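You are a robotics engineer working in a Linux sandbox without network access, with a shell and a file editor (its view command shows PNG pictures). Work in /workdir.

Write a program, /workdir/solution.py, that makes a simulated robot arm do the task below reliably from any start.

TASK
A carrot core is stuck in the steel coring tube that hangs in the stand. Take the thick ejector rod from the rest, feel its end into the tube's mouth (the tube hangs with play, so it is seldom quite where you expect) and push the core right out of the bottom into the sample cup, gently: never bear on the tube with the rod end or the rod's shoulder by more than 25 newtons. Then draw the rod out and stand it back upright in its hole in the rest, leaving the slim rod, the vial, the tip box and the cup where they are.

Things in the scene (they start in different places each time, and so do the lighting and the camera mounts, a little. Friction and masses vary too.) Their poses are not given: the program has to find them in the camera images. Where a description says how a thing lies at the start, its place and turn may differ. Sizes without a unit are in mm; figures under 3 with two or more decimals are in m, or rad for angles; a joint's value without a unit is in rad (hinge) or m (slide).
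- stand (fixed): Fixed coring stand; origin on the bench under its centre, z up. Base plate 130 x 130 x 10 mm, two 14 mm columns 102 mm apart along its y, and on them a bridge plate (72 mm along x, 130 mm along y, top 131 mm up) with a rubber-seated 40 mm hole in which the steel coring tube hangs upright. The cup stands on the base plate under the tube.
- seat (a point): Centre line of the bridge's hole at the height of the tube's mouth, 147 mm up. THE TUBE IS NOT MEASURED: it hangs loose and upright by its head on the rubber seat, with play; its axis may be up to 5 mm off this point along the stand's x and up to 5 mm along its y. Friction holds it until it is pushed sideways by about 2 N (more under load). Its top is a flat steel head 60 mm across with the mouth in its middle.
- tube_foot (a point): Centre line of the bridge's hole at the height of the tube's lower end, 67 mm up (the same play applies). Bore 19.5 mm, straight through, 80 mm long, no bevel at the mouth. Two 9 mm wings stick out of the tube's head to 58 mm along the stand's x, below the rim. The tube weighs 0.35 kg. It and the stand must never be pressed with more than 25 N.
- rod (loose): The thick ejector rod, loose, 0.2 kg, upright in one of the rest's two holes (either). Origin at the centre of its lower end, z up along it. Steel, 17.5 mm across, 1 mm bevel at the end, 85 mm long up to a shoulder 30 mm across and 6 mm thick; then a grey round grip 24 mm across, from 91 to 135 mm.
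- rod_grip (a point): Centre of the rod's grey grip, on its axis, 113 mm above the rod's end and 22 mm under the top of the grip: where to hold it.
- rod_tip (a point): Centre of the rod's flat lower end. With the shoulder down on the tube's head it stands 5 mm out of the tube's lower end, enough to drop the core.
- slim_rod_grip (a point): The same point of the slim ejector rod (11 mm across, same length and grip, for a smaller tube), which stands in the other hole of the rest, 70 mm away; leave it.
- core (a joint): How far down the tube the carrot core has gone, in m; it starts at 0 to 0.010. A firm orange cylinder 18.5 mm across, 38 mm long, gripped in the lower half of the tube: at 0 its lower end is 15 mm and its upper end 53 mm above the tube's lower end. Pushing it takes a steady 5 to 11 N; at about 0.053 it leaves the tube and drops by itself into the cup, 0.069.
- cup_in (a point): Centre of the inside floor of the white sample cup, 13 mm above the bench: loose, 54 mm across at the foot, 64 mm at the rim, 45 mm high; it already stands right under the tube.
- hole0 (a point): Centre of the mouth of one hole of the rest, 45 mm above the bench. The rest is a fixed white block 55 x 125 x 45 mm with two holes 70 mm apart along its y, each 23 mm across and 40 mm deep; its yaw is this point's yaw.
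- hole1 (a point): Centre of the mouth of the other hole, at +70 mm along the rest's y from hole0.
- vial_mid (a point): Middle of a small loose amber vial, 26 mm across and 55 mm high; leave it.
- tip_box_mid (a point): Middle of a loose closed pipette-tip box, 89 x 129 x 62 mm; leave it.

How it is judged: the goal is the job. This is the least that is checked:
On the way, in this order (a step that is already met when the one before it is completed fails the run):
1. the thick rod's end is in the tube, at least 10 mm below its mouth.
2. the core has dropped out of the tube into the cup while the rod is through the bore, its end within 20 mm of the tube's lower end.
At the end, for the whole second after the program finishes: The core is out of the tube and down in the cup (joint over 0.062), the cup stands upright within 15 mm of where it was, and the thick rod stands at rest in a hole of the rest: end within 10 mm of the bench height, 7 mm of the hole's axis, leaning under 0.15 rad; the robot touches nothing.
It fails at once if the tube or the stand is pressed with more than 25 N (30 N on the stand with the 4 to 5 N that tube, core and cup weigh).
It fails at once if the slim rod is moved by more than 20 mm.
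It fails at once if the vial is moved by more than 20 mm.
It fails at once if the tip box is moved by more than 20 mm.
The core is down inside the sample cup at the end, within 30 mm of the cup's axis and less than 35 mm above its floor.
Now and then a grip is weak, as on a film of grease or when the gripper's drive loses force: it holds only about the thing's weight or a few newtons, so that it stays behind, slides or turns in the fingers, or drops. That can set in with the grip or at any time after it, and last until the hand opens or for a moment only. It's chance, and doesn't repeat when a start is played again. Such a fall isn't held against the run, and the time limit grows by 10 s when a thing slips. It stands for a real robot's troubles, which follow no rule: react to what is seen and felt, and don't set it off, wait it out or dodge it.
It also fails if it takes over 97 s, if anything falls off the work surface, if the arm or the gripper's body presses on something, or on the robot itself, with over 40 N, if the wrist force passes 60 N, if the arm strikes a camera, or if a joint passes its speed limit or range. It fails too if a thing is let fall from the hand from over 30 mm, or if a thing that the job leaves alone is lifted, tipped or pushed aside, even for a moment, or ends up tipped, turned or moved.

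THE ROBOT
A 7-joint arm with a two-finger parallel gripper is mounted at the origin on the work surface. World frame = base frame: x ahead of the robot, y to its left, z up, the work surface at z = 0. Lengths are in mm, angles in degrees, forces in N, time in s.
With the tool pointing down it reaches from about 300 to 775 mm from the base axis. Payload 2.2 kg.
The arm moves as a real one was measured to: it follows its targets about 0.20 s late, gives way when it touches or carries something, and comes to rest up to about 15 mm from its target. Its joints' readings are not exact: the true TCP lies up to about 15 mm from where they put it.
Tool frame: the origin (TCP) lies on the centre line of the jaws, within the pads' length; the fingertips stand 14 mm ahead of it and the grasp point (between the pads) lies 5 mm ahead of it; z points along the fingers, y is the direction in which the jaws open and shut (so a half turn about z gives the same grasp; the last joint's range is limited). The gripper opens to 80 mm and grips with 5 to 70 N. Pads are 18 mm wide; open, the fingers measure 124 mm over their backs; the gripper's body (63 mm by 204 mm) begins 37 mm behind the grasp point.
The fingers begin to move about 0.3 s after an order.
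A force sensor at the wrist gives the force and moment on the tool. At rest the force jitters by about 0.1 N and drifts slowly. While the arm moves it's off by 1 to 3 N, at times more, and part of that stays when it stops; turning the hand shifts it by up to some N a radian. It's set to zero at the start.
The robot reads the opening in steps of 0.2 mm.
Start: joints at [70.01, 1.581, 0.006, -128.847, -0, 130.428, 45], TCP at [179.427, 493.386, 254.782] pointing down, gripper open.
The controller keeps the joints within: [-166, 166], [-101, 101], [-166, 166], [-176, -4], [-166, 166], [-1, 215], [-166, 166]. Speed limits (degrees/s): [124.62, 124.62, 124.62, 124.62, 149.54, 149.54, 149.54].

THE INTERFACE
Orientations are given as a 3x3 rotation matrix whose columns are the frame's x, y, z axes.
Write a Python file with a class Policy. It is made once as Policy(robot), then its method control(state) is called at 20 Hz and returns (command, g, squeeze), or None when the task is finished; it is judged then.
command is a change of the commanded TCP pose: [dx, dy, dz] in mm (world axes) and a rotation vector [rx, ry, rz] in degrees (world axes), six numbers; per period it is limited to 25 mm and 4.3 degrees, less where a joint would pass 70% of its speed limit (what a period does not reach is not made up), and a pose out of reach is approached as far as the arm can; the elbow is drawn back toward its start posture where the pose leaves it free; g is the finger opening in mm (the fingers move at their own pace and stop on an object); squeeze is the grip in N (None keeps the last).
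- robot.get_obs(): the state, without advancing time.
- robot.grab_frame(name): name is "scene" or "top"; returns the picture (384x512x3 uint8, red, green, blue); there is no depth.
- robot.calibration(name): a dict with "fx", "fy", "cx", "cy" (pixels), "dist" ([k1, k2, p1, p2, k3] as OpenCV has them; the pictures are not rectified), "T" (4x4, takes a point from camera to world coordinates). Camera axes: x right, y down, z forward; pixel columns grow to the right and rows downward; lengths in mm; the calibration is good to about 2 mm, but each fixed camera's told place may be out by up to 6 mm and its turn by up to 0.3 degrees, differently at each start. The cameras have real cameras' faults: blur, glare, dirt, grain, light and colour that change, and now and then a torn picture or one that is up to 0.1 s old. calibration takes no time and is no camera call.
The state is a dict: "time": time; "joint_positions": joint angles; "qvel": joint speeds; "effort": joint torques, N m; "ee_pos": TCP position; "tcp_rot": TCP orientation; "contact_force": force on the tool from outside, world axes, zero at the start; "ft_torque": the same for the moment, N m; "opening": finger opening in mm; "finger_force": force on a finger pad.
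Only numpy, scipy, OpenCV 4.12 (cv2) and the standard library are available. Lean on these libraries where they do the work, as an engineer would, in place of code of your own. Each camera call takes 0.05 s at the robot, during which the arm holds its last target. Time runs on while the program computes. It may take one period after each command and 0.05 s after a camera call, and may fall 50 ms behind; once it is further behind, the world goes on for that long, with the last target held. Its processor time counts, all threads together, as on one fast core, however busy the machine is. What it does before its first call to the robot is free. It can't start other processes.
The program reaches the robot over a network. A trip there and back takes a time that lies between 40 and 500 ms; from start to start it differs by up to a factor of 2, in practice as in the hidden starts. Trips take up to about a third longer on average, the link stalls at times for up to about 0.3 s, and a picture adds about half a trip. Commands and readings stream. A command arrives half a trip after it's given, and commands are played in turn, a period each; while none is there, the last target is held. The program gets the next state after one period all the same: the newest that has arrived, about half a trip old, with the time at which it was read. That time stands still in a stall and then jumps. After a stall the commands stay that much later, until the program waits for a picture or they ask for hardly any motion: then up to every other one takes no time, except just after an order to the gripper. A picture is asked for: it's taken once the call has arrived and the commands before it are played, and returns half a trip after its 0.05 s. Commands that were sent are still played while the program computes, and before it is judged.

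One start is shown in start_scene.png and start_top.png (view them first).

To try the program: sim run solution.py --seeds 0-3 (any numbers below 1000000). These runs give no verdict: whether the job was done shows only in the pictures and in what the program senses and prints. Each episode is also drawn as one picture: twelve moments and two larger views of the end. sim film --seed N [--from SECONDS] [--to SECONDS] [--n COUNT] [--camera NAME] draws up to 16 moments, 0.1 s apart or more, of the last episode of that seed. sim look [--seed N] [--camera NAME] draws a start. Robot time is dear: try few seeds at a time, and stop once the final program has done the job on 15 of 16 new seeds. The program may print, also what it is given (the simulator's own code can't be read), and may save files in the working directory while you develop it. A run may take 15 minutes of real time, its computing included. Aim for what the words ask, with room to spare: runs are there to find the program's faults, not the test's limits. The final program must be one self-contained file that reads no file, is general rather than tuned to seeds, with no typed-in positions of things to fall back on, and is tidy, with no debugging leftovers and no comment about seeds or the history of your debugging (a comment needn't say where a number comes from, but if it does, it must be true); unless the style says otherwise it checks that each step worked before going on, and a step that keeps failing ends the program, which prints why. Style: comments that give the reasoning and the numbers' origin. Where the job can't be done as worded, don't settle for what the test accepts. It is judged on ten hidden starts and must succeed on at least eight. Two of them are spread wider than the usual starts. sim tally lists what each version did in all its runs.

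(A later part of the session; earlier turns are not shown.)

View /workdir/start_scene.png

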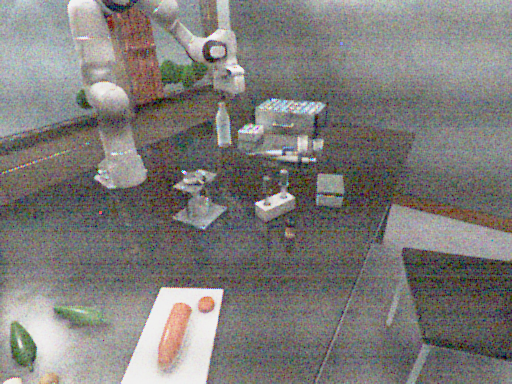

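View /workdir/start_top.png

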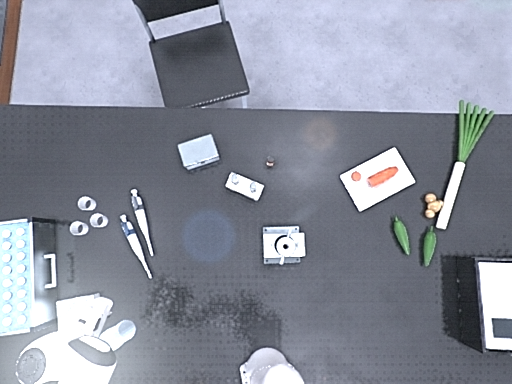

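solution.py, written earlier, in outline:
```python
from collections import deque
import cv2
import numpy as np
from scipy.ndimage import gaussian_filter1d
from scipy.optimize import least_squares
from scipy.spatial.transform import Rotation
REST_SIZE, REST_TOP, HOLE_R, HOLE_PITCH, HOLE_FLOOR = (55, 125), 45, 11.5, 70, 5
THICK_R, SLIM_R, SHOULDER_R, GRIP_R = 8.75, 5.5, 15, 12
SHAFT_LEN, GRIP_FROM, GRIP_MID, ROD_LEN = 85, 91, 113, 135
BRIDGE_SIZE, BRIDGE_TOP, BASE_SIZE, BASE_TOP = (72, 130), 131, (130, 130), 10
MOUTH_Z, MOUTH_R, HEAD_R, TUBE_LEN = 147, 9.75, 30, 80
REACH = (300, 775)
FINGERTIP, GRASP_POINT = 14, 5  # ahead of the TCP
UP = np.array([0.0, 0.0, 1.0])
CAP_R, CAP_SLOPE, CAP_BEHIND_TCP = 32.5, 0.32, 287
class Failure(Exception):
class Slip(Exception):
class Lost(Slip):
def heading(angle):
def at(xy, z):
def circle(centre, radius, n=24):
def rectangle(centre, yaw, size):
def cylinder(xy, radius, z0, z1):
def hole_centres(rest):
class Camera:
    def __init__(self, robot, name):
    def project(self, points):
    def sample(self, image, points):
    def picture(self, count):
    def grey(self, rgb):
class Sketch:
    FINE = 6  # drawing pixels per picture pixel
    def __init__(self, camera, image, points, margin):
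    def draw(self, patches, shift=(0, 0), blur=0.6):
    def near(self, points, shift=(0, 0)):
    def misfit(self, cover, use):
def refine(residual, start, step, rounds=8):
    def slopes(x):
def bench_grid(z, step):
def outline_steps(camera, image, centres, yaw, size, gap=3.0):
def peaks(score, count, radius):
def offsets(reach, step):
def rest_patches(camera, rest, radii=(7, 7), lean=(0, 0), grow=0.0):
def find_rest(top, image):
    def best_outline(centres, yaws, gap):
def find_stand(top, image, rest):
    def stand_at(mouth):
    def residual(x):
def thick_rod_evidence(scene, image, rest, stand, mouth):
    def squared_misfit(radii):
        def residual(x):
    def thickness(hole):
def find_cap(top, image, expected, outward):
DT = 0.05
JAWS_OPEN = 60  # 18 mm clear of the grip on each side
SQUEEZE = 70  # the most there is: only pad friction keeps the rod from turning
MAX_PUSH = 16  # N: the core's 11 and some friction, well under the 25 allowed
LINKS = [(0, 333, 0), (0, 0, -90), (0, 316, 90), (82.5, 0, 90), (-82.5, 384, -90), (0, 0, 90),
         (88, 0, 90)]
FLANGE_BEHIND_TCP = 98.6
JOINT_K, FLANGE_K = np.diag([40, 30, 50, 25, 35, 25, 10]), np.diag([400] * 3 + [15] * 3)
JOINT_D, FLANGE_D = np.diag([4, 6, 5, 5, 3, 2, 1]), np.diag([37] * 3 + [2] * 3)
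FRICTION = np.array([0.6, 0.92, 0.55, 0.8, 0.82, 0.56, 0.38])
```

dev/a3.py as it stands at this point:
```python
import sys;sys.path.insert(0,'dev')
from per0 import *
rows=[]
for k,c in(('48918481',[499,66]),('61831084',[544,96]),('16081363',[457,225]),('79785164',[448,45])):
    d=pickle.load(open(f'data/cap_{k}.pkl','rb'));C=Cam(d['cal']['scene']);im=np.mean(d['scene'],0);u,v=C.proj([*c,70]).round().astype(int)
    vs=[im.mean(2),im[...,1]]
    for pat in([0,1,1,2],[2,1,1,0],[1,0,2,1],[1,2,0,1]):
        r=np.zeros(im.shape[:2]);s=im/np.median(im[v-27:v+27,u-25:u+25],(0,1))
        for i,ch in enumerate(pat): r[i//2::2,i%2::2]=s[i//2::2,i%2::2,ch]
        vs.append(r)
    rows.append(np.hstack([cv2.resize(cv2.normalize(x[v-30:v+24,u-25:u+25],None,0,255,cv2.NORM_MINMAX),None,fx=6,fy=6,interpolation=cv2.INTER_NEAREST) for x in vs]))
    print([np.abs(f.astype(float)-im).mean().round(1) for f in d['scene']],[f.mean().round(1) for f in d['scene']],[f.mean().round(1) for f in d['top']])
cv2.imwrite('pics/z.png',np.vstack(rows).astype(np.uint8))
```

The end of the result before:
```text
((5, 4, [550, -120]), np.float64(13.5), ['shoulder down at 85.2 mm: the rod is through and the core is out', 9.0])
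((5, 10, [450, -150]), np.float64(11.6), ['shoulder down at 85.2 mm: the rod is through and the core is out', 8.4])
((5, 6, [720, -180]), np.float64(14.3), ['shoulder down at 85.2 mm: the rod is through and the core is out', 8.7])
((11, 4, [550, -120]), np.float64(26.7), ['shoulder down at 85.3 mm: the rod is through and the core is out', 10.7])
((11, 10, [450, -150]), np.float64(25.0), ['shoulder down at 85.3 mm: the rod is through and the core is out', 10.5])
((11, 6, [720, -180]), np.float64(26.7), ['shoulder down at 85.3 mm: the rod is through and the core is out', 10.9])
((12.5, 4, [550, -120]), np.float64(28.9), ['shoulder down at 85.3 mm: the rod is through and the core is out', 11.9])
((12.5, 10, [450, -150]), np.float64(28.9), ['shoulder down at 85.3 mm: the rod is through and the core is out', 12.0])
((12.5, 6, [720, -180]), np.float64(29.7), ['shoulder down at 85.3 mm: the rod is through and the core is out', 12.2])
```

```bash
cd /workdir; python3 - <<'E'
import pickle,glob,numpy as np
np.set_printoptions(precision=1,suppress=True,linewidth=200)
B=[40,50,60,68,72,74,76,78,79,80,81,82,83,84];print(B)
for f in sorted(glob.glob('data/ok/run_*')):
    d=pickle.load(open(f,'rb'));L=d['L'];N=d['notes'];ts=[n[0] for n in N if 'shoulder' in n[1]][0]
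    H=[l for l in L if ts-6<l['time']<ts];z=min(l['tip'][2] for l in H)+85;dp=np.array([z-l['tip'][2] for l in H]);F=np.array([l['contact_force'][2]-l['zero'][2] for l in H]);t=np.array([l['time'] for l in H])
    i=np.argmax(dp>84.4);v=np.diff(dp)/np.maximum(np.diff(t),.03)
    print(f[12:17],np.array([F[(dp>a)&(dp<=b)].mean() if ((dp>a)&(dp<=b)).any() else np.nan for a,b in zip(B,B[1:])]),'vmax',v[(dp[1:]>78)].max().round(),'hit',F[i:i+3].max().round(1))
E
```

```text
[40, 50, 60, 68, 72, 74, 76, 78, 79, 80, 81, 82, 83, 84]
42840 [2.1 2.1 2.  2.4 1.9 1.7 1.2 1.1 0.1 0.5 0.6 0.4 0.2] vmax 19.0 hit 2.1
42930 [2.3 2.3 2.4 2.3 1.8 2.  1.5 0.7 1.1 1.  0.9 1.1 0.4] vmax 12.0 hit 6.2
43185 [2.5 2.3 2.1 2.4 2.5 2.3 1.7 0.9 0.2 0.3 0.1 0.3 0.4] vmax 17.0 hit 2.4
43470 [ 2.2  2.1  2.1  2.   2.3  2.2  1.1  0.1 -0.1 -0.2 -0.7 -0.  -0.3] vmax 18.0 hit 1.4
43775 [3.  3.3 3.4 3.7 3.4 3.3 2.4 nan 1.3 1.6 1.3 0.9 0.5] vmax 17.0 hit 3.2
43968 [2.5 2.4 2.2 2.2 2.3 2.2 1.1 0.5 0.4 0.2 0.3 0.5 0.6] vmax 12.0 hit 3.0
43969 [ 2.1  2.4  2.3  2.4  2.6  2.   0.7  0.7  1.1  0.1  0.2 -0.1  0.1] vmax 17.0 hit 1.8
44057 [2.4 2.6 2.8 2.2 2.5 2.3 1.4 0.5 0.5 0.1 0.5 0.4 0. ] vmax 17.0 hit 1.3
44107 [2.1 2.2 1.9 2.4 1.9 2.2 1.3 0.9 0.3 0.6 0.3 0.5 nan] vmax 18.0 hit 2.4
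44194 [2.8 2.9 2.8 2.5 2.8 2.5 2.2 0.6 0.5 0.2 0.3 0.3 0.4] vmax 19.0 hit 1.6
44529 [2.2 2.4 2.6 3.  2.1 2.6 2.1 0.5 0.2 0.3 0.9 0.5 0.5] vmax 19.0 hit 1.7
44770 [2.5 2.2 2.7 2.5 2.7 2.2 1.8 1.1 0.3 0.8 0.7 0.8 0.6] vmax 18.0 hit 2.4
45068 [2.8 2.7 2.6 2.8 2.9 3.  1.9 1.3 1.1 0.7 0.3 0.6 0.7] vmax 15.0 hit 1.5
45221 [2.2 2.3 2.3 2.3 2.4 2.2 2.1 nan 1.4 0.7 0.7 0.8 0.5] vmax 23.0 hit 2.7
45252 [2.7 3.1 2.9 2.4 2.6 2.1 1.7 0.8 0.6 0.8 0.5 0.7 0.7] vmax 17.0 hit 1.5
45465 [ 1.9  2.3  2.   1.9  1.8  1.9  1.2  0.3 -0.3  0.1 -0.2 -0.2 -0. ] vmax 14.0 hit 1.6
46190 [ 2.4  2.7  2.7  2.6  2.8  3.1  1.9  0.4  nan  0.1  0.2 -0.1  0.4] vmax 18.0 hit 1.6
46203 [1.9 2.  1.8 1.9 1.9 1.8 1.2 0.5 0.  0.2 0.3 0.4 0.1] vmax 14.0 hit 2.6
46257 [2.6 2.4 2.6 2.8 2.3 2.5 1.8 1.6 1.3 1.5 1.1 1.1 1. ] vmax 14.0 hit 3.1
46321 [ 1.9  1.6  1.7  1.6  1.6  1.8  1.1  0.   0.2 -0.2 -0.3 -0.1  0.1] vmax 14.0 hit 1.3
46615 [3.  2.8 3.3 2.9 3.3 2.5 2.1 nan 1.3 1.2 0.6 0.6 0.8] vmax 14.0 hit 4.7
46672 [2.5 2.6 2.6 2.6 2.7 2.8 1.3 0.3 0.6 0.9 0.7 0.9 1. ] vmax 20.0 hit 2.7
46795 [ 2.1  2.1  1.9  1.6  1.7  1.7  1.5  0.1 -0.2  0.1  0.1  0.6 -0. ] vmax 13.0 hit 3.0
46821 [2.7 3.  3.2 2.8 2.9 2.8 1.9 1.4 0.5 0.1 0.4 0.4 0.3] vmax 16.0 hit 1.6
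```

```bash
cd /workdir; cat > dev/t5.py <<'E'
import sys,glob,pickle;sys.path.insert(0,'.')
from solution import *
class Rb:
    def __init__(s,d): s.d=d;s.i={'top':0,'scene':0}
    def calibration(s,n): return s.d['cal'][n]
    def grab_frame(s,n): s.i[n]+=1;return s.d[n][s.i[n]%len(s.d[n])]
LAB='FFFNNNNN'+'FNFNFFNF'+'NFFNFFFF'+'NNNFFFFN'+'FNNNFNFF';o=[]
for f,l in zip(sorted(glob.glob('data/cap_*')),LAB):
    r=Rb(pickle.load(open(f,'rb')));t,s=Camera(r,'top'),Camera(r,'scene');im=t.picture(4);rest=find_rest(t,im);m,st=find_stand(t,im,rest);e=thick_rod_evidence(s,s.picture(5),rest,st,m)
    near=np.argmin(np.linalg.norm(hole_centres(rest)-s.pos,axis=1));o.append(e*(1 if (near==0)==(l=='N') else -1))
print(np.sort(o).round(2))
E
OMP_NUM_THREADS=1 python3 dev/t5.py; md5sum solution.py; sim run solution.py --seeds 100-107
```

```text
[0.16 0.35 0.36 0.37 0.4  0.42 0.63 0.73 0.74 0.76 0.78 0.93 0.93 0.96
 1.05 1.06 1.12 1.16 1.17 1.18 1.2  1.22 1.22 1.23 1.3  1.35 1.36 1.44
 1.49 1.51 1.52 1.57 1.63 1.69 1.86 1.91 1.95 2.   2.01 2.08]
97ec4c5aa329dedc743620cf41bf9eb1  solution.py
seed 100: ran (43.16 s, 0.47 s of it while the program computed)
  peaks (forces smoothed over 0.04 s; joint_speed as a share of its limit): {'wrist_N': 3.92, 'joint_speed': 0.34}
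  printed:
      0.0 s  thick rod at [576.  22.] (evidence 1.76), mouth at [ 481. -131.]
      6.4 s  wrist seen [-3.6 -6.9] mm from its reading
      9.1 s  rod's top felt +0.0 mm from the expected height in the hole
     12.9 s  gripped: opening 23.0 mm
     15.9 s  rod weighs 1.8 N and has 6.0 mm of play
     20.4 s  wrist seen [-0.7 -2.8] mm from its reading
     23.9 s  in the tube, [-0.  -0.1] mm from the aim
     30.0 s  shoulder down at 85.1 mm: the rod is through and the core is out
     37.0 s  in the hole, [-0.6  0.1] mm from the aim
     38.8 s  rod's end on the hole's floor, 40.0 mm down
     41.7 s  done: the core is out and the rod stands in the rest
seed 101: ran (46.03 s, 0.42 s of it while the program computed)
  peaks (forces smoothed over 0.04 s; joint_speed as a share of its limit): {'wrist_N': 4.37, 'joint_speed': 0.33}
  printed:
      0.0 s  thick rod at [489. 160.] (evidence 1.34), mouth at [ 687. -101.]
      5.5 s  wrist seen [-1.8 -2.4] mm from its reading
      8.1 s  rod's top felt -0.1 mm from the expected height in the hole
     13.1 s  gripped: opening 22.8 mm
     16.5 s  rod weighs 2.5 N and has 6.3 mm of play
     22.3 s  wrist seen [-5.4  4.6] mm from its reading
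     25.8 s  in the tube, [0.4 0.5] mm from the aim
     32.1 s  shoulder down at 84.9 mm: the rod is through and the core is out
     40.2 s  in the hole, [-0.2 -0.1] mm from the aim
     41.5 s  rod's end on the hole's floor, 40.1 mm down
     44.5 s  done: the core is out and the rod stands in the rest
seed 102: ran (45.13 s, 0.37 s of it while the program computed)
  peaks (forces smoothed over 0.04 s; joint_speed as a share of its limit): {'wrist_N': 5.25, 'joint_speed': 0.31}
  printed:
      0.0 s  thick rod at [511.  45.] (evidence 1.45), mouth at [ 408. -207.]
      5.5 s  wrist seen [3.2 2.7] mm from its reading
      8.4 s  rod's top felt +0.2 mm from the expected height in the hole
     13.6 s  gripped: opening 23.0 mm
     16.8 s  rod weighs 1.9 N and has 6.3 mm of play
     22.0 s  wrist seen [6.5 6.8] mm from its reading
     25.5 s  in the tube, [ 0.3 -0.6] mm from the aim
     31.4 s  shoulder down at 84.9 mm: the rod is through and the core is out
     38.9 s  in the hole, [-0.1 -0.1] mm from the aim
     40.7 s  rod's end on the hole's floor, 40.0 mm down
     43.6 s  done: the core is out and the rod stands in the rest
seed 103: ran (44.9 s, 0.4 s of it while the program computed)
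  peaks (forces smoothed over 0.04 s; joint_speed as a share of its limit): {'wrist_N': 4.56, 'joint_speed': 0.2}
  printed:
      0.0 s  thick rod at [527. 137.] (evidence 1.50), mouth at [533. -49.]
      5.4 s  wrist seen [-2.4  6. ] mm from its reading
      8.8 s  rod's top felt +0.3 mm from the expected height in the hole
     14.0 s  gripped: opening 22.8 mm
     17.4 s  rod weighs 2.4 N and has 6.6 mm of play
     22.3 s  wrist seen [-2.3 10.7] mm from its reading
     25.8 s  in the tube, [ 0.5 -0.1] mm from the aim
     31.9 s  shoulder down at 84.9 mm: the rod is through and the core is out
     39.2 s  in the hole, [0.  0.1] mm from the aim
     40.6 s  rod's end on the hole's floor, 39.8 mm down
     43.5 s  done: the core is out and the rod stands in the rest
seed 104: ran (43.84 s, 0.4 s of it while the program computed)
  peaks (forces smoothed over 0.04 s; joint_speed as a share of its limit): {'wrist_N': 3.55, 'joint_speed': 0.3}
  printed:
      0.0 s  thick rod at [594. 230.] (evidence 2.03), mouth at [ 517. -135.]
      5.2 s  wrist seen [-7.1 -2.7] mm from its reading
      7.8 s  rod's top felt -0.5 mm from the expected height in the hole
     11.6 s  gripped: opening 22.8 mm
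     14.6 s  rod weighs 2.2 N and has 6.3 mm of play
     20.0 s  wrist seen [-3.4  7.5] mm from its reading
     22.6 s  landed -0.3 mm from the expected height; searching
     23.9 s  in the tube, [ 1.  -0.2] mm from the aim
     29.8 s  shoulder down at 84.9 mm: the rod is through and the core is out
     38.1 s  in the hole, [-1.   0.3] mm from the aim
     39.4 s  rod's end on the hole's floor, 39.6 mm down
     42.4 s  done: the core is out and the rod stands in the rest
seed 105: ran (43.01 s, 0.36 s of it while the program computed)
  peaks (forces smoothed over 0.04 s; joint_speed as a share of its limit): {'wrist_N': 3.97, 'joint_speed': 0.35}
  printed:
      0.0 s  thick rod at [504. 159.] (evidence 0.70), mouth at [525. -39.]
      5.0 s  wrist seen [3.5 4.5] mm from its reading
      7.5 s  rod's top felt +0.4 mm from the expected height in the hole
     11.1 s  gripped: opening 22.8 mm
     15.1 s  rod weighs 2.3 N and has 6.2 mm of play
     20.1 s  wrist seen [3. 9.] mm from its reading
     23.0 s  landed -0.1 mm from the expected height; searching
     24.3 s  in the tube, [-0.3 -0.5] mm from the aim
     30.1 s  shoulder down at 84.7 mm: the rod is through and the core is out
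     37.3 s  in the hole, [-0.3 -0.3] mm from the aim
     38.7 s  rod's end on the hole's floor, 39.7 mm down
     41.5 s  done: the core is out and the rod stands in the rest
seed 106: ran (46.63 s, 0.48 s of it while the program computed)
  peaks (forces smoothed over 0.04 s; joint_speed as a share of its limit): {'wrist_N': 3.62, 'joint_speed': 0.35}
  printed:
      0.0 s  thick rod at [542. 223.] (evidence 0.33), mouth at [ 547. -192.]
      6.1 s  wrist seen [-0.7 -8.8] mm from its reading
      8.8 s  rod's top felt -0.6 mm from the expected height in the hole
     12.8 s  gripped: opening 22.8 mm
     16.4 s  rod weighs 2.0 N and has 6.2 mm of play
     22.3 s  wrist seen [-2.1  1.9] mm from its reading
     24.8 s  landed -0.8 mm from the expected height; searching
     25.8 s  in the tube, [ 0.3 -0.2] mm from the aim
     31.8 s  shoulder down at 84.3 mm: the rod is through and the core is out
     40.2 s  in the hole, [-0.6  0. ] mm from the aim
     41.9 s  rod's end on the hole's floor, 39.3 mm down
     45.0 s  done: the core is out and the rod stands in the rest
seed 107: ran (43.61 s, 0.42 s of it while the program computed)
  peaks (forces smoothed over 0.04 s; joint_speed as a share of its limit): {'wrist_N': 5.87, 'joint_speed': 0.32}
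  printed:
      0.0 s  thick rod at [593.  83.] (evidence 1.52), mouth at [ 473. -113.]
      6.4 s  wrist seen [-4.9 -5.8] mm from its reading
      9.0 s  rod's top felt -0.5 mm from the expected height in the hole
     12.7 s  gripped: opening 22.8 mm
     15.9 s  rod weighs 2.0 N and has 6.3 mm of play
     20.6 s  wrist seen [-1.8  0.1] mm from its reading
     24.2 s  in the tube, [ 0.9 -0.4] mm from the aim
     30.2 s  shoulder down at 85.2 mm: the rod is through and the core is out
     37.9 s  in the hole, [-1.2  1.5] mm from the aim
     39.3 s  rod's end on the hole's floor, 39.9 mm down
     42.0 s  done: the core is out and the rod stands in the rest
seed 100 drawn, picture: /workdir/pics/film_80_100.png
seed 101 drawn, picture: /workdir/pics/film_80_101.png
seed 102 drawn, picture: /workdir/pics/film_80_102.png
seed 103 drawn, picture: /workdir/pics/film_80_103.png
seed 104 drawn, picture: /workdir/pics/film_80_104.png
seed 105 drawn, picture: /workdir/pics/film_80_105.png
seed 106 drawn, picture: /workdir/pics/film_80_106.png
seed 107 drawn, picture: /workdir/pics/film_80_107.png
8 run
```

```bash
cd /workdir; sim run solution.py --seeds 108-115 | grep -v -E "wrist seen|gripped|top felt|drawn"; python3 - <<'E'
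import cv2,glob,numpy as np
T=[]
for s in range(100,116):
    im=cv2.imread(sorted(glob.glob(f'pics/film_*_{s}.png'))[-1]);t=cv2.resize(im[675+165:675+345,600+170:600+420],None,fx=2,fy=2,interpolation=cv2.INTER_CUBIC);cv2.putText(t,str(s),(4,16),0,.6,(0,255,255));T.append(t)
cv2.imwrite('pics/z.png',np.vstack([np.hstack(T[i:i+4]) for i in range(0,16,4)]))
E
```

View /workdir/pics/z.png

```text
seed 108: ran (43.98 s, 0.47 s of it while the program computed)
  peaks (forces smoothed over 0.04 s; joint_speed as a share of its limit): {'wrist_N': 3.55, 'joint_speed': 0.25}
  printed:
      0.0 s  thick rod at [609. 208.] (evidence 1.38), mouth at [ 488. -189.]
     14.7 s  rod weighs 1.9 N and has 6.3 mm of play
     23.8 s  in the tube, [-0.4 -0.1] mm from the aim
     29.5 s  shoulder down at 85.1 mm: the rod is through and the core is out
     38.0 s  in the hole, [-0.6  0.3] mm from the aim
     39.6 s  rod's end on the hole's floor, 39.9 mm down
     42.5 s  done: the core is out and the rod stands in the rest
seed 109: ran (43.93 s, 0.38 s of it while the program computed)
  peaks (forces smoothed over 0.04 s; joint_speed as a share of its limit): {'wrist_N': 4.61, 'joint_speed': 0.33}
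  printed:
      0.0 s  thick rod at [513. 118.] (evidence 0.95), mouth at [478. -86.]
     16.3 s  rod weighs 2.3 N and has 6.4 mm of play
     24.7 s  in the tube, [-0.1 -0.3] mm from the aim
     30.7 s  shoulder down at 85.2 mm: the rod is through and the core is out
     37.9 s  in the hole, [-0.1  0.1] mm from the aim
     39.5 s  rod's end on the hole's floor, 39.9 mm down
     42.4 s  done: the core is out and the rod stands in the rest
seed 110: ran (44.98 s, 0.46 s of it while the program computed)
  peaks (forces smoothed over 0.04 s; joint_speed as a share of its limit): {'wrist_N': 4.89, 'joint_speed': 0.29}
  printed:
      0.0 s  thick rod at [548. 176.] (evidence 1.12), mouth at [ 542. -124.]
     16.4 s  rod weighs 2.3 N and has 6.4 mm of play
     24.1 s  landed -0.5 mm from the expected height; searching
     25.1 s  in the tube, [ 0.2 -0.2] mm from the aim
     30.9 s  shoulder down at 84.7 mm: the rod is through and the core is out
     39.0 s  in the hole, [-0.8  0.2] mm from the aim
     40.2 s  rod's end on the hole's floor, 39.4 mm down
     43.4 s  done: the core is out and the rod stands in the rest
seed 111: ran (44.03 s, 0.44 s of it while the program computed)
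  peaks (forces smoothed over 0.04 s; joint_speed as a share of its limit): {'wrist_N': 3.94, 'joint_speed': 0.39}
  printed:
      0.0 s  thick rod at [534. 118.] (evidence 0.95), mouth at [ 479. -107.]
     16.3 s  rod weighs 2.3 N and has 6.1 mm of play
     24.8 s  in the tube, [-0.2  0.3] mm from the aim
     30.8 s  shoulder down at 85.1 mm: the rod is through and the core is out
     38.4 s  in the hole, [-0.1 -0.8] mm from the aim
     39.7 s  rod's end on the hole's floor, 40.0 mm down
     42.5 s  done: the core is out and the rod stands in the rest
seed 112: ran (44.92 s, 0.42 s of it while the program computed)
  peaks (forces smoothed over 0.04 s; joint_speed as a share of its limit): {'wrist_N': 3.95, 'joint_speed': 0.32}
  printed:
      0.0 s  thick rod at [461. 225.] (evidence 1.43), mouth at [ 590. -123.]
     14.8 s  rod weighs 2.3 N and has 6.4 mm of play
     23.9 s  in the tube, [-0.1  0.3] mm from the aim
     30.4 s  shoulder down at 84.9 mm: the rod is through and the core is out
     38.9 s  in the hole, [-0.1 -0.1] mm from the aim
     40.3 s  rod's end on the hole's floor, 39.9 mm down
     43.3 s  done: the core is out and the rod stands in the rest
seed 113: ran (66.54 s, 0.4 s of it while the program computed)
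  peaks (forces smoothed over 0.04 s; joint_speed as a share of its limit): {'wrist_N': 4.88, 'joint_speed': 0.42}
  printed:
      0.0 s  thick rod at [521. 145.] (evidence 0.02), mouth at [580. -59.]
     17.6 s  rod weighs 1.2 N and has 12.8 mm of play
     18.6 s  this is the slim rod; gripping anew
     30.4 s  the squeeze is down to 16 N; gripping anew
     39.2 s  rod weighs 1.7 N and has 6.3 mm of play
     47.6 s  in the tube, [-0.3  0.3] mm from the aim
     53.4 s  shoulder down at 84.9 mm: the rod is through and the core is out
     60.5 s  in the hole, [-0.3  1. ] mm from the aim
     62.0 s  rod's end on the hole's floor, 39.9 mm down
     65.0 s  done: the core is out and the rod stands in the rest
seed 114: ran (54.61 s, 0.53 s of it while the program computed)
  peaks (forces smoothed over 0.04 s; joint_speed as a share of its limit): {'wrist_N': 4.23, 'joint_speed': 0.34}
  printed:
      0.0 s  thick rod at [497.  10.] (evidence 1.36), mouth at [ 453. -305.]
     15.6 s  rod weighs 2.3 N and has 9.8 mm of play
     16.6 s  the rod is loose in the fingers; gripping anew
     25.8 s  rod weighs 2.0 N and has 6.4 mm of play
     35.2 s  in the tube, [-0.1  0.3] mm from the aim
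     40.9 s  shoulder down at 85.0 mm: the rod is through and the core is out
     48.9 s  in the hole, [-0.2  0.1] mm from the aim
     50.3 s  rod's end on the hole's floor, 39.8 mm down
     53.1 s  done: the core is out and the rod stands in the rest
seed 115: ran (45.68 s, 0.42 s of it while the program computed)
  peaks (forces smoothed over 0.04 s; joint_speed as a share of its limit): {'wrist_N': 3.89, 'joint_speed': 0.32}
  printed:
      0.0 s  thick rod at [492. 224.] (evidence 0.71), mouth at [ 605. -154.]
     16.0 s  rod weighs 1.6 N and has 6.6 mm of play
     25.7 s  in the tube, [0.1 0.4] mm from the aim
     31.8 s  shoulder down at 85.0 mm: the rod is through and the core is out
     40.1 s  in the hole, [-0.5  0.3] mm from the aim
     41.4 s  rod's end on the hole's floor, 40.0 mm down
     44.2 s  done: the core is out and the rod stands in the rest
8 run
```

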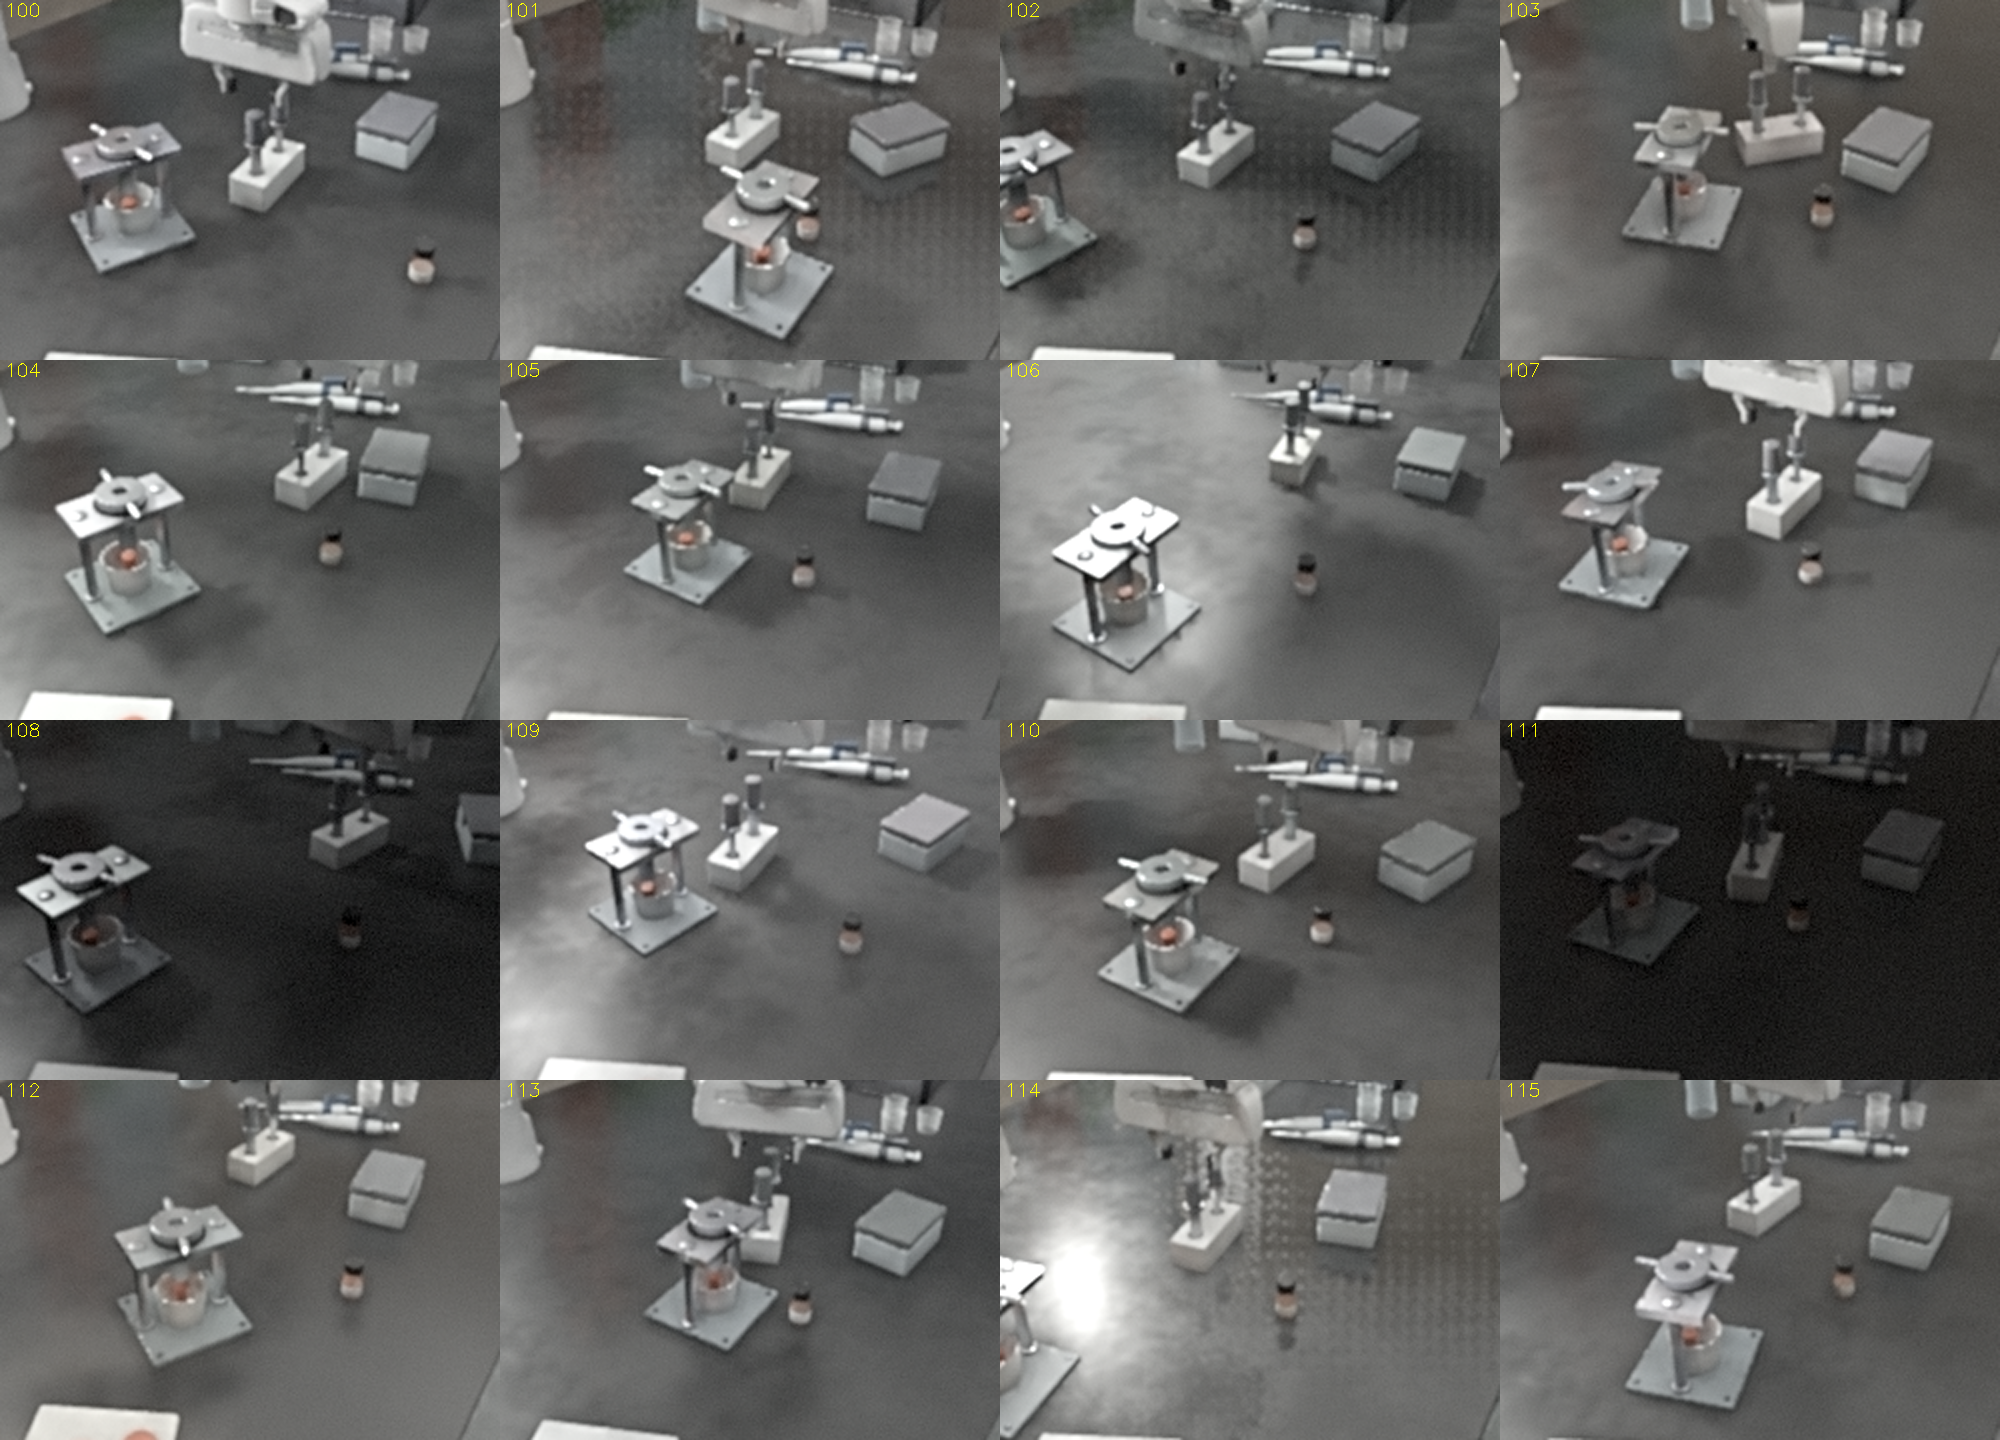

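```bash
cd /workdir; sim look --seed 113 --camera scene; python3 - <<'E'
import cv2,glob,numpy as np
a=cv2.imread('pics/look_113.png')[130:240,190:320];b=cv2.imread(sorted(glob.glob('pics/film_*_114.png'))[-1])[675+170:675+335,600+110:600+400]
cv2.imwrite('pics/z.png',np.hstack([cv2.resize(a,(780,660),interpolation=cv2.INTER_CUBIC),cv2.resize(b,(1160,660),interpolation=cv2.INTER_CUBIC)]))
E
md5sum solution.py; wc -l solution.py; grep -n -i -E "seed|debug|pickle|open\(|global " solution.py; sim tally | tail -25
```

View /workdir/pics/z.png

```text
picture: /workdir/pics/look_3.png
97ec4c5aa329dedc743620cf41bf9eb1  solution.py
1020 solution.py
versions 1-1: 4 runs
version 2, dev/cap.py: 12 runs, on seeds 4-15; peak wrist force 0 N, highest fall 0 mm, largest shift of a thing to be left alone 0 mm
version 3, dev/exp1.py: 2 runs, on seeds 0-1; peak wrist force 1 N, highest fall 0 mm, largest shift of a thing to be left alone 0 mm
version 4, dev/cap.py: 24 runs, on seeds 16-39; peak wrist force 0 N, highest fall 0 mm, largest shift of a thing to be left alone 0 mm
version 5, dev/run.py: 2 runs, on seeds 0-1; peak wrist force 4 N, highest fall 0 mm, largest shift of a thing to be left alone 0 mm
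version 6, dev/run.py: 6 runs, on seeds 2-7; peak wrist force 6 N, highest fall 0 mm, largest shift of a thing to be left alone 0 mm
version 7, dev/run.py: 10 runs, on seeds 16-25; peak wrist force 6 N, highest fall 0 mm, largest shift of a thing to be left alone 0 mm
version 8, dev/run.py: 3 runs, on seeds 3-5; peak wrist force 6 N, highest fall 0 mm, largest shift of a thing to be left alone 0 mm
version 9, dev/run.py: 6 runs, on seeds 26-31; peak wrist force 7 N, highest fall 0 mm, largest shift of a thing to be left alone 0 mm
version 10, dev/runA.py: 1 runs, on seeds 32; peak wrist force 5 N, highest fall 2 mm, largest shift of a thing to be left alone 0 mm
version 11, dev/runB.py: 1 runs, on seeds 33; peak wrist force 6 N, highest fall 0 mm, largest shift of a thing to be left alone 1 mm
version 12, dev/runC.py: 1 runs, on seeds 34; peak wrist force 4 N, highest fall 0 mm, largest shift of a thing to be left alone 0 mm
version 13, solution.py as it stands: 16 runs, on seeds 100-115; peak wrist force 6 N, highest fall 0 mm, largest shift of a thing to be left alone 0 mm
[ WARN:0@0.025] global loadsave.cpp:275 findDecoder imread_('pics/look_113.png'): can't open/read file: check file path/integrity
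Traceback (most recent call last):
  File "<stdin>", line 2, in <module>
TypeError: 'NoneType' object is not subscriptable
```

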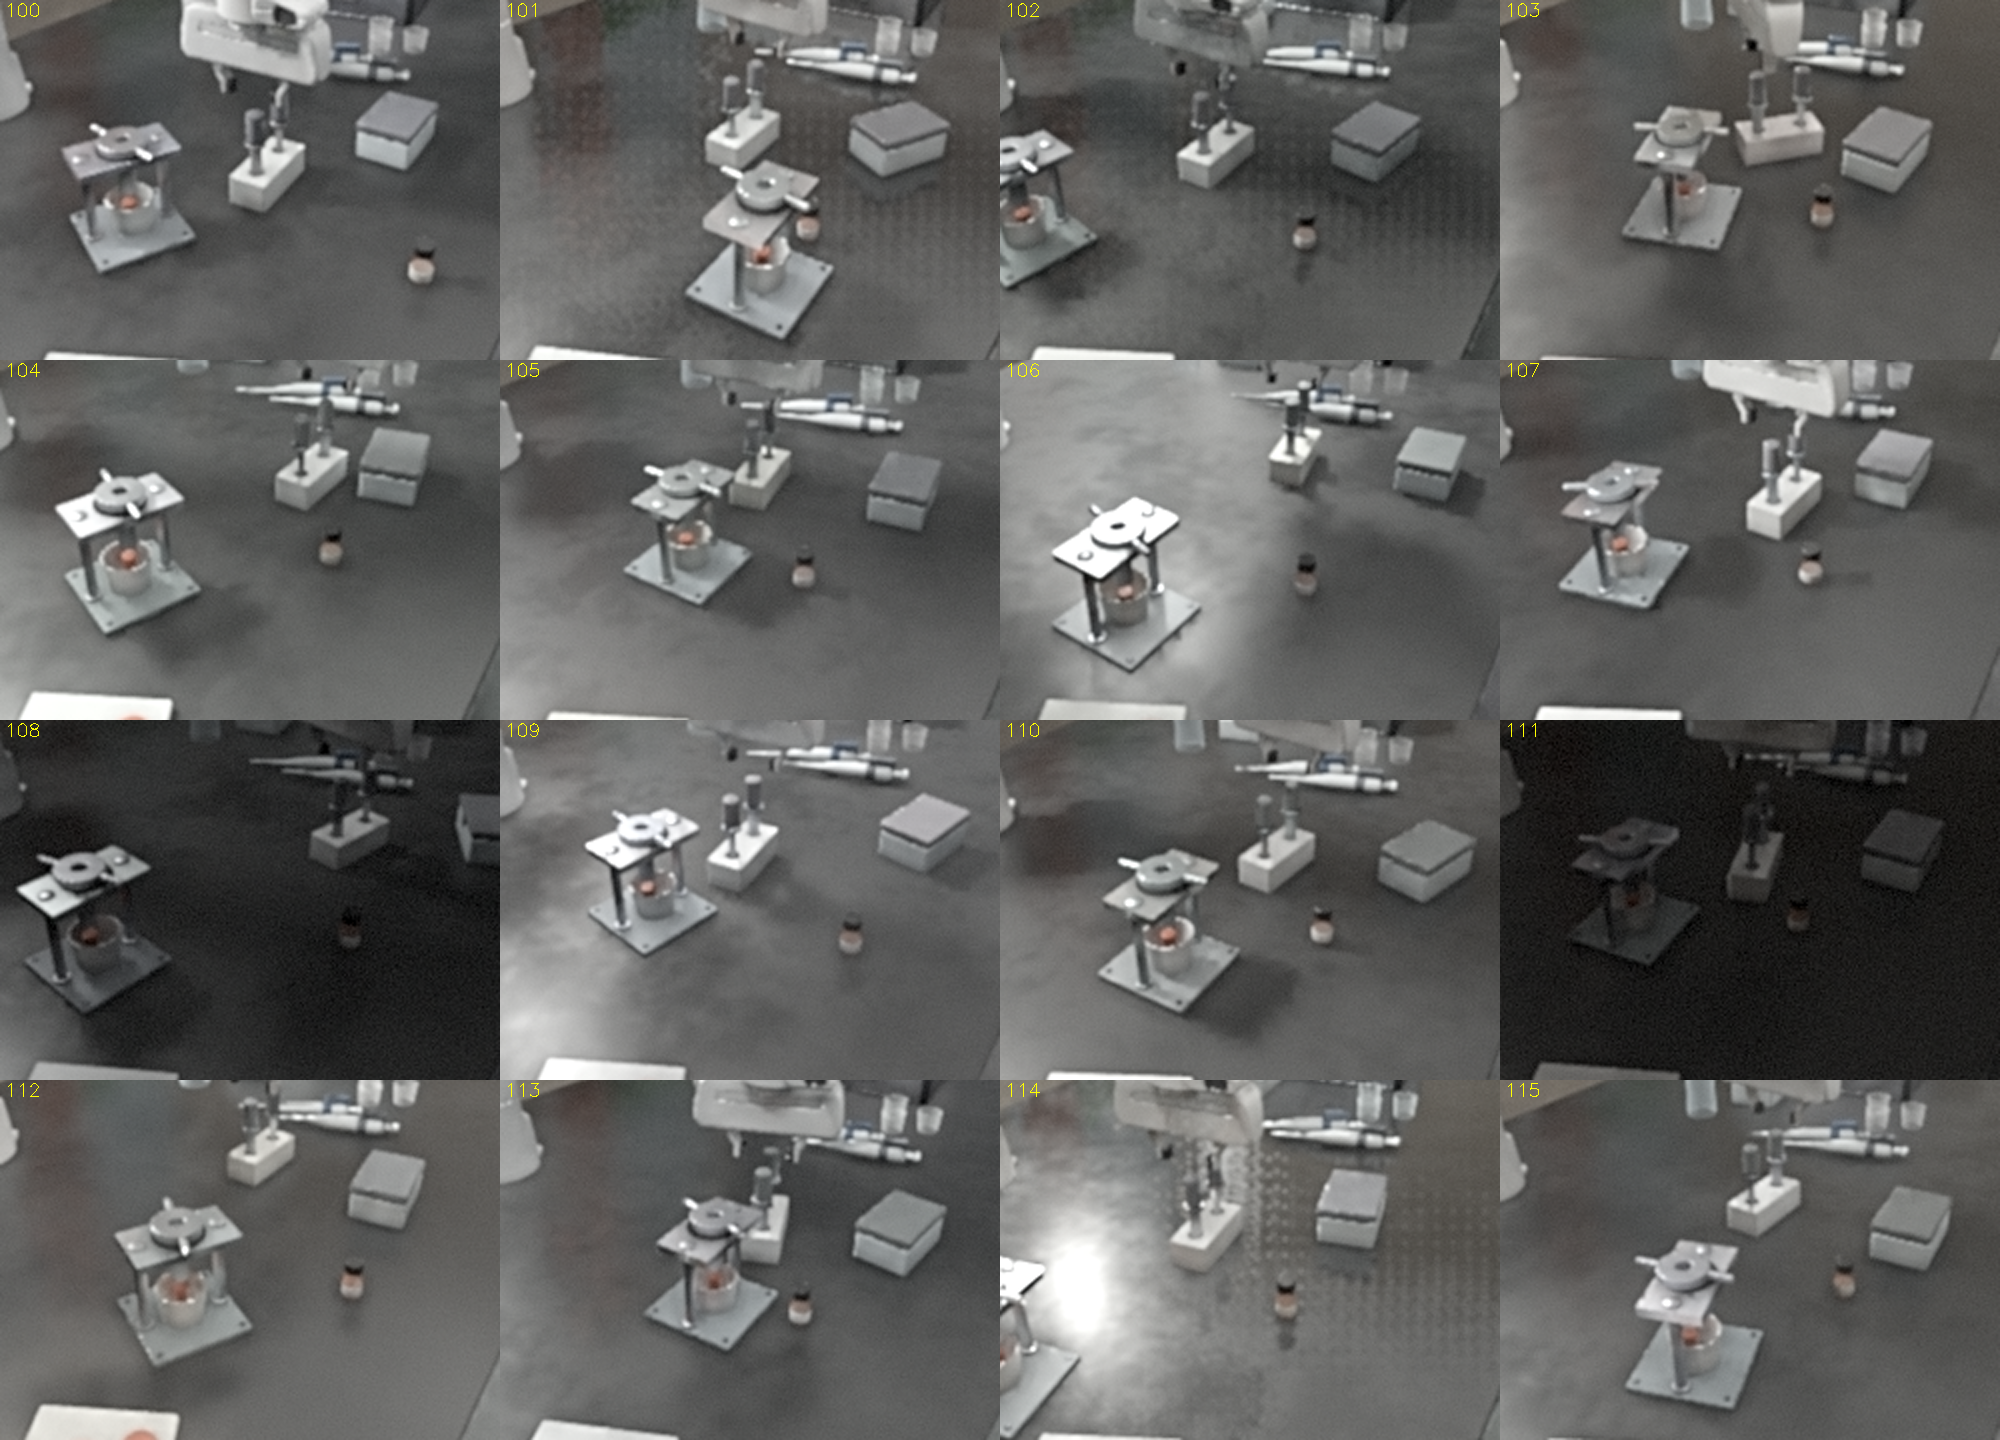

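```bash
cd /workdir; python3 - <<'E'
import cv2,glob,numpy as np
a=cv2.imread('pics/look_3.png')[130:240,190:320];b=cv2.imread(sorted(glob.glob('pics/film_*_114.png'))[-1])[675+170:675+335,600+110:600+400]
cv2.imwrite('pics/z.png',np.hstack([cv2.resize(a,(780,660),interpolation=cv2.INTER_CUBIC),cv2.resize(b,(1160,660),interpolation=cv2.INTER_CUBIC)]))
E
```

View /workdir/pics/z.png

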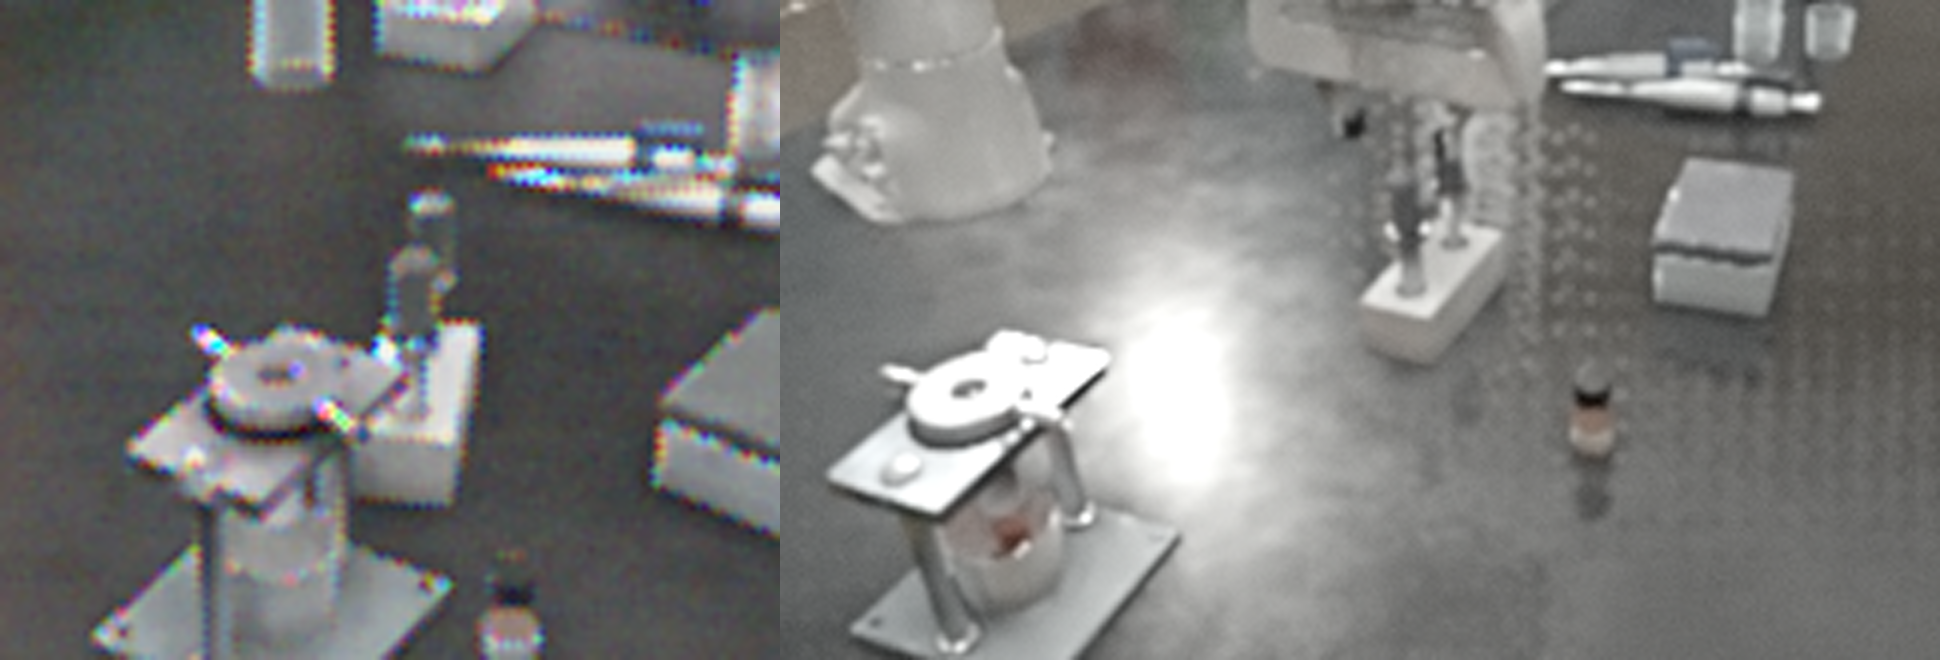

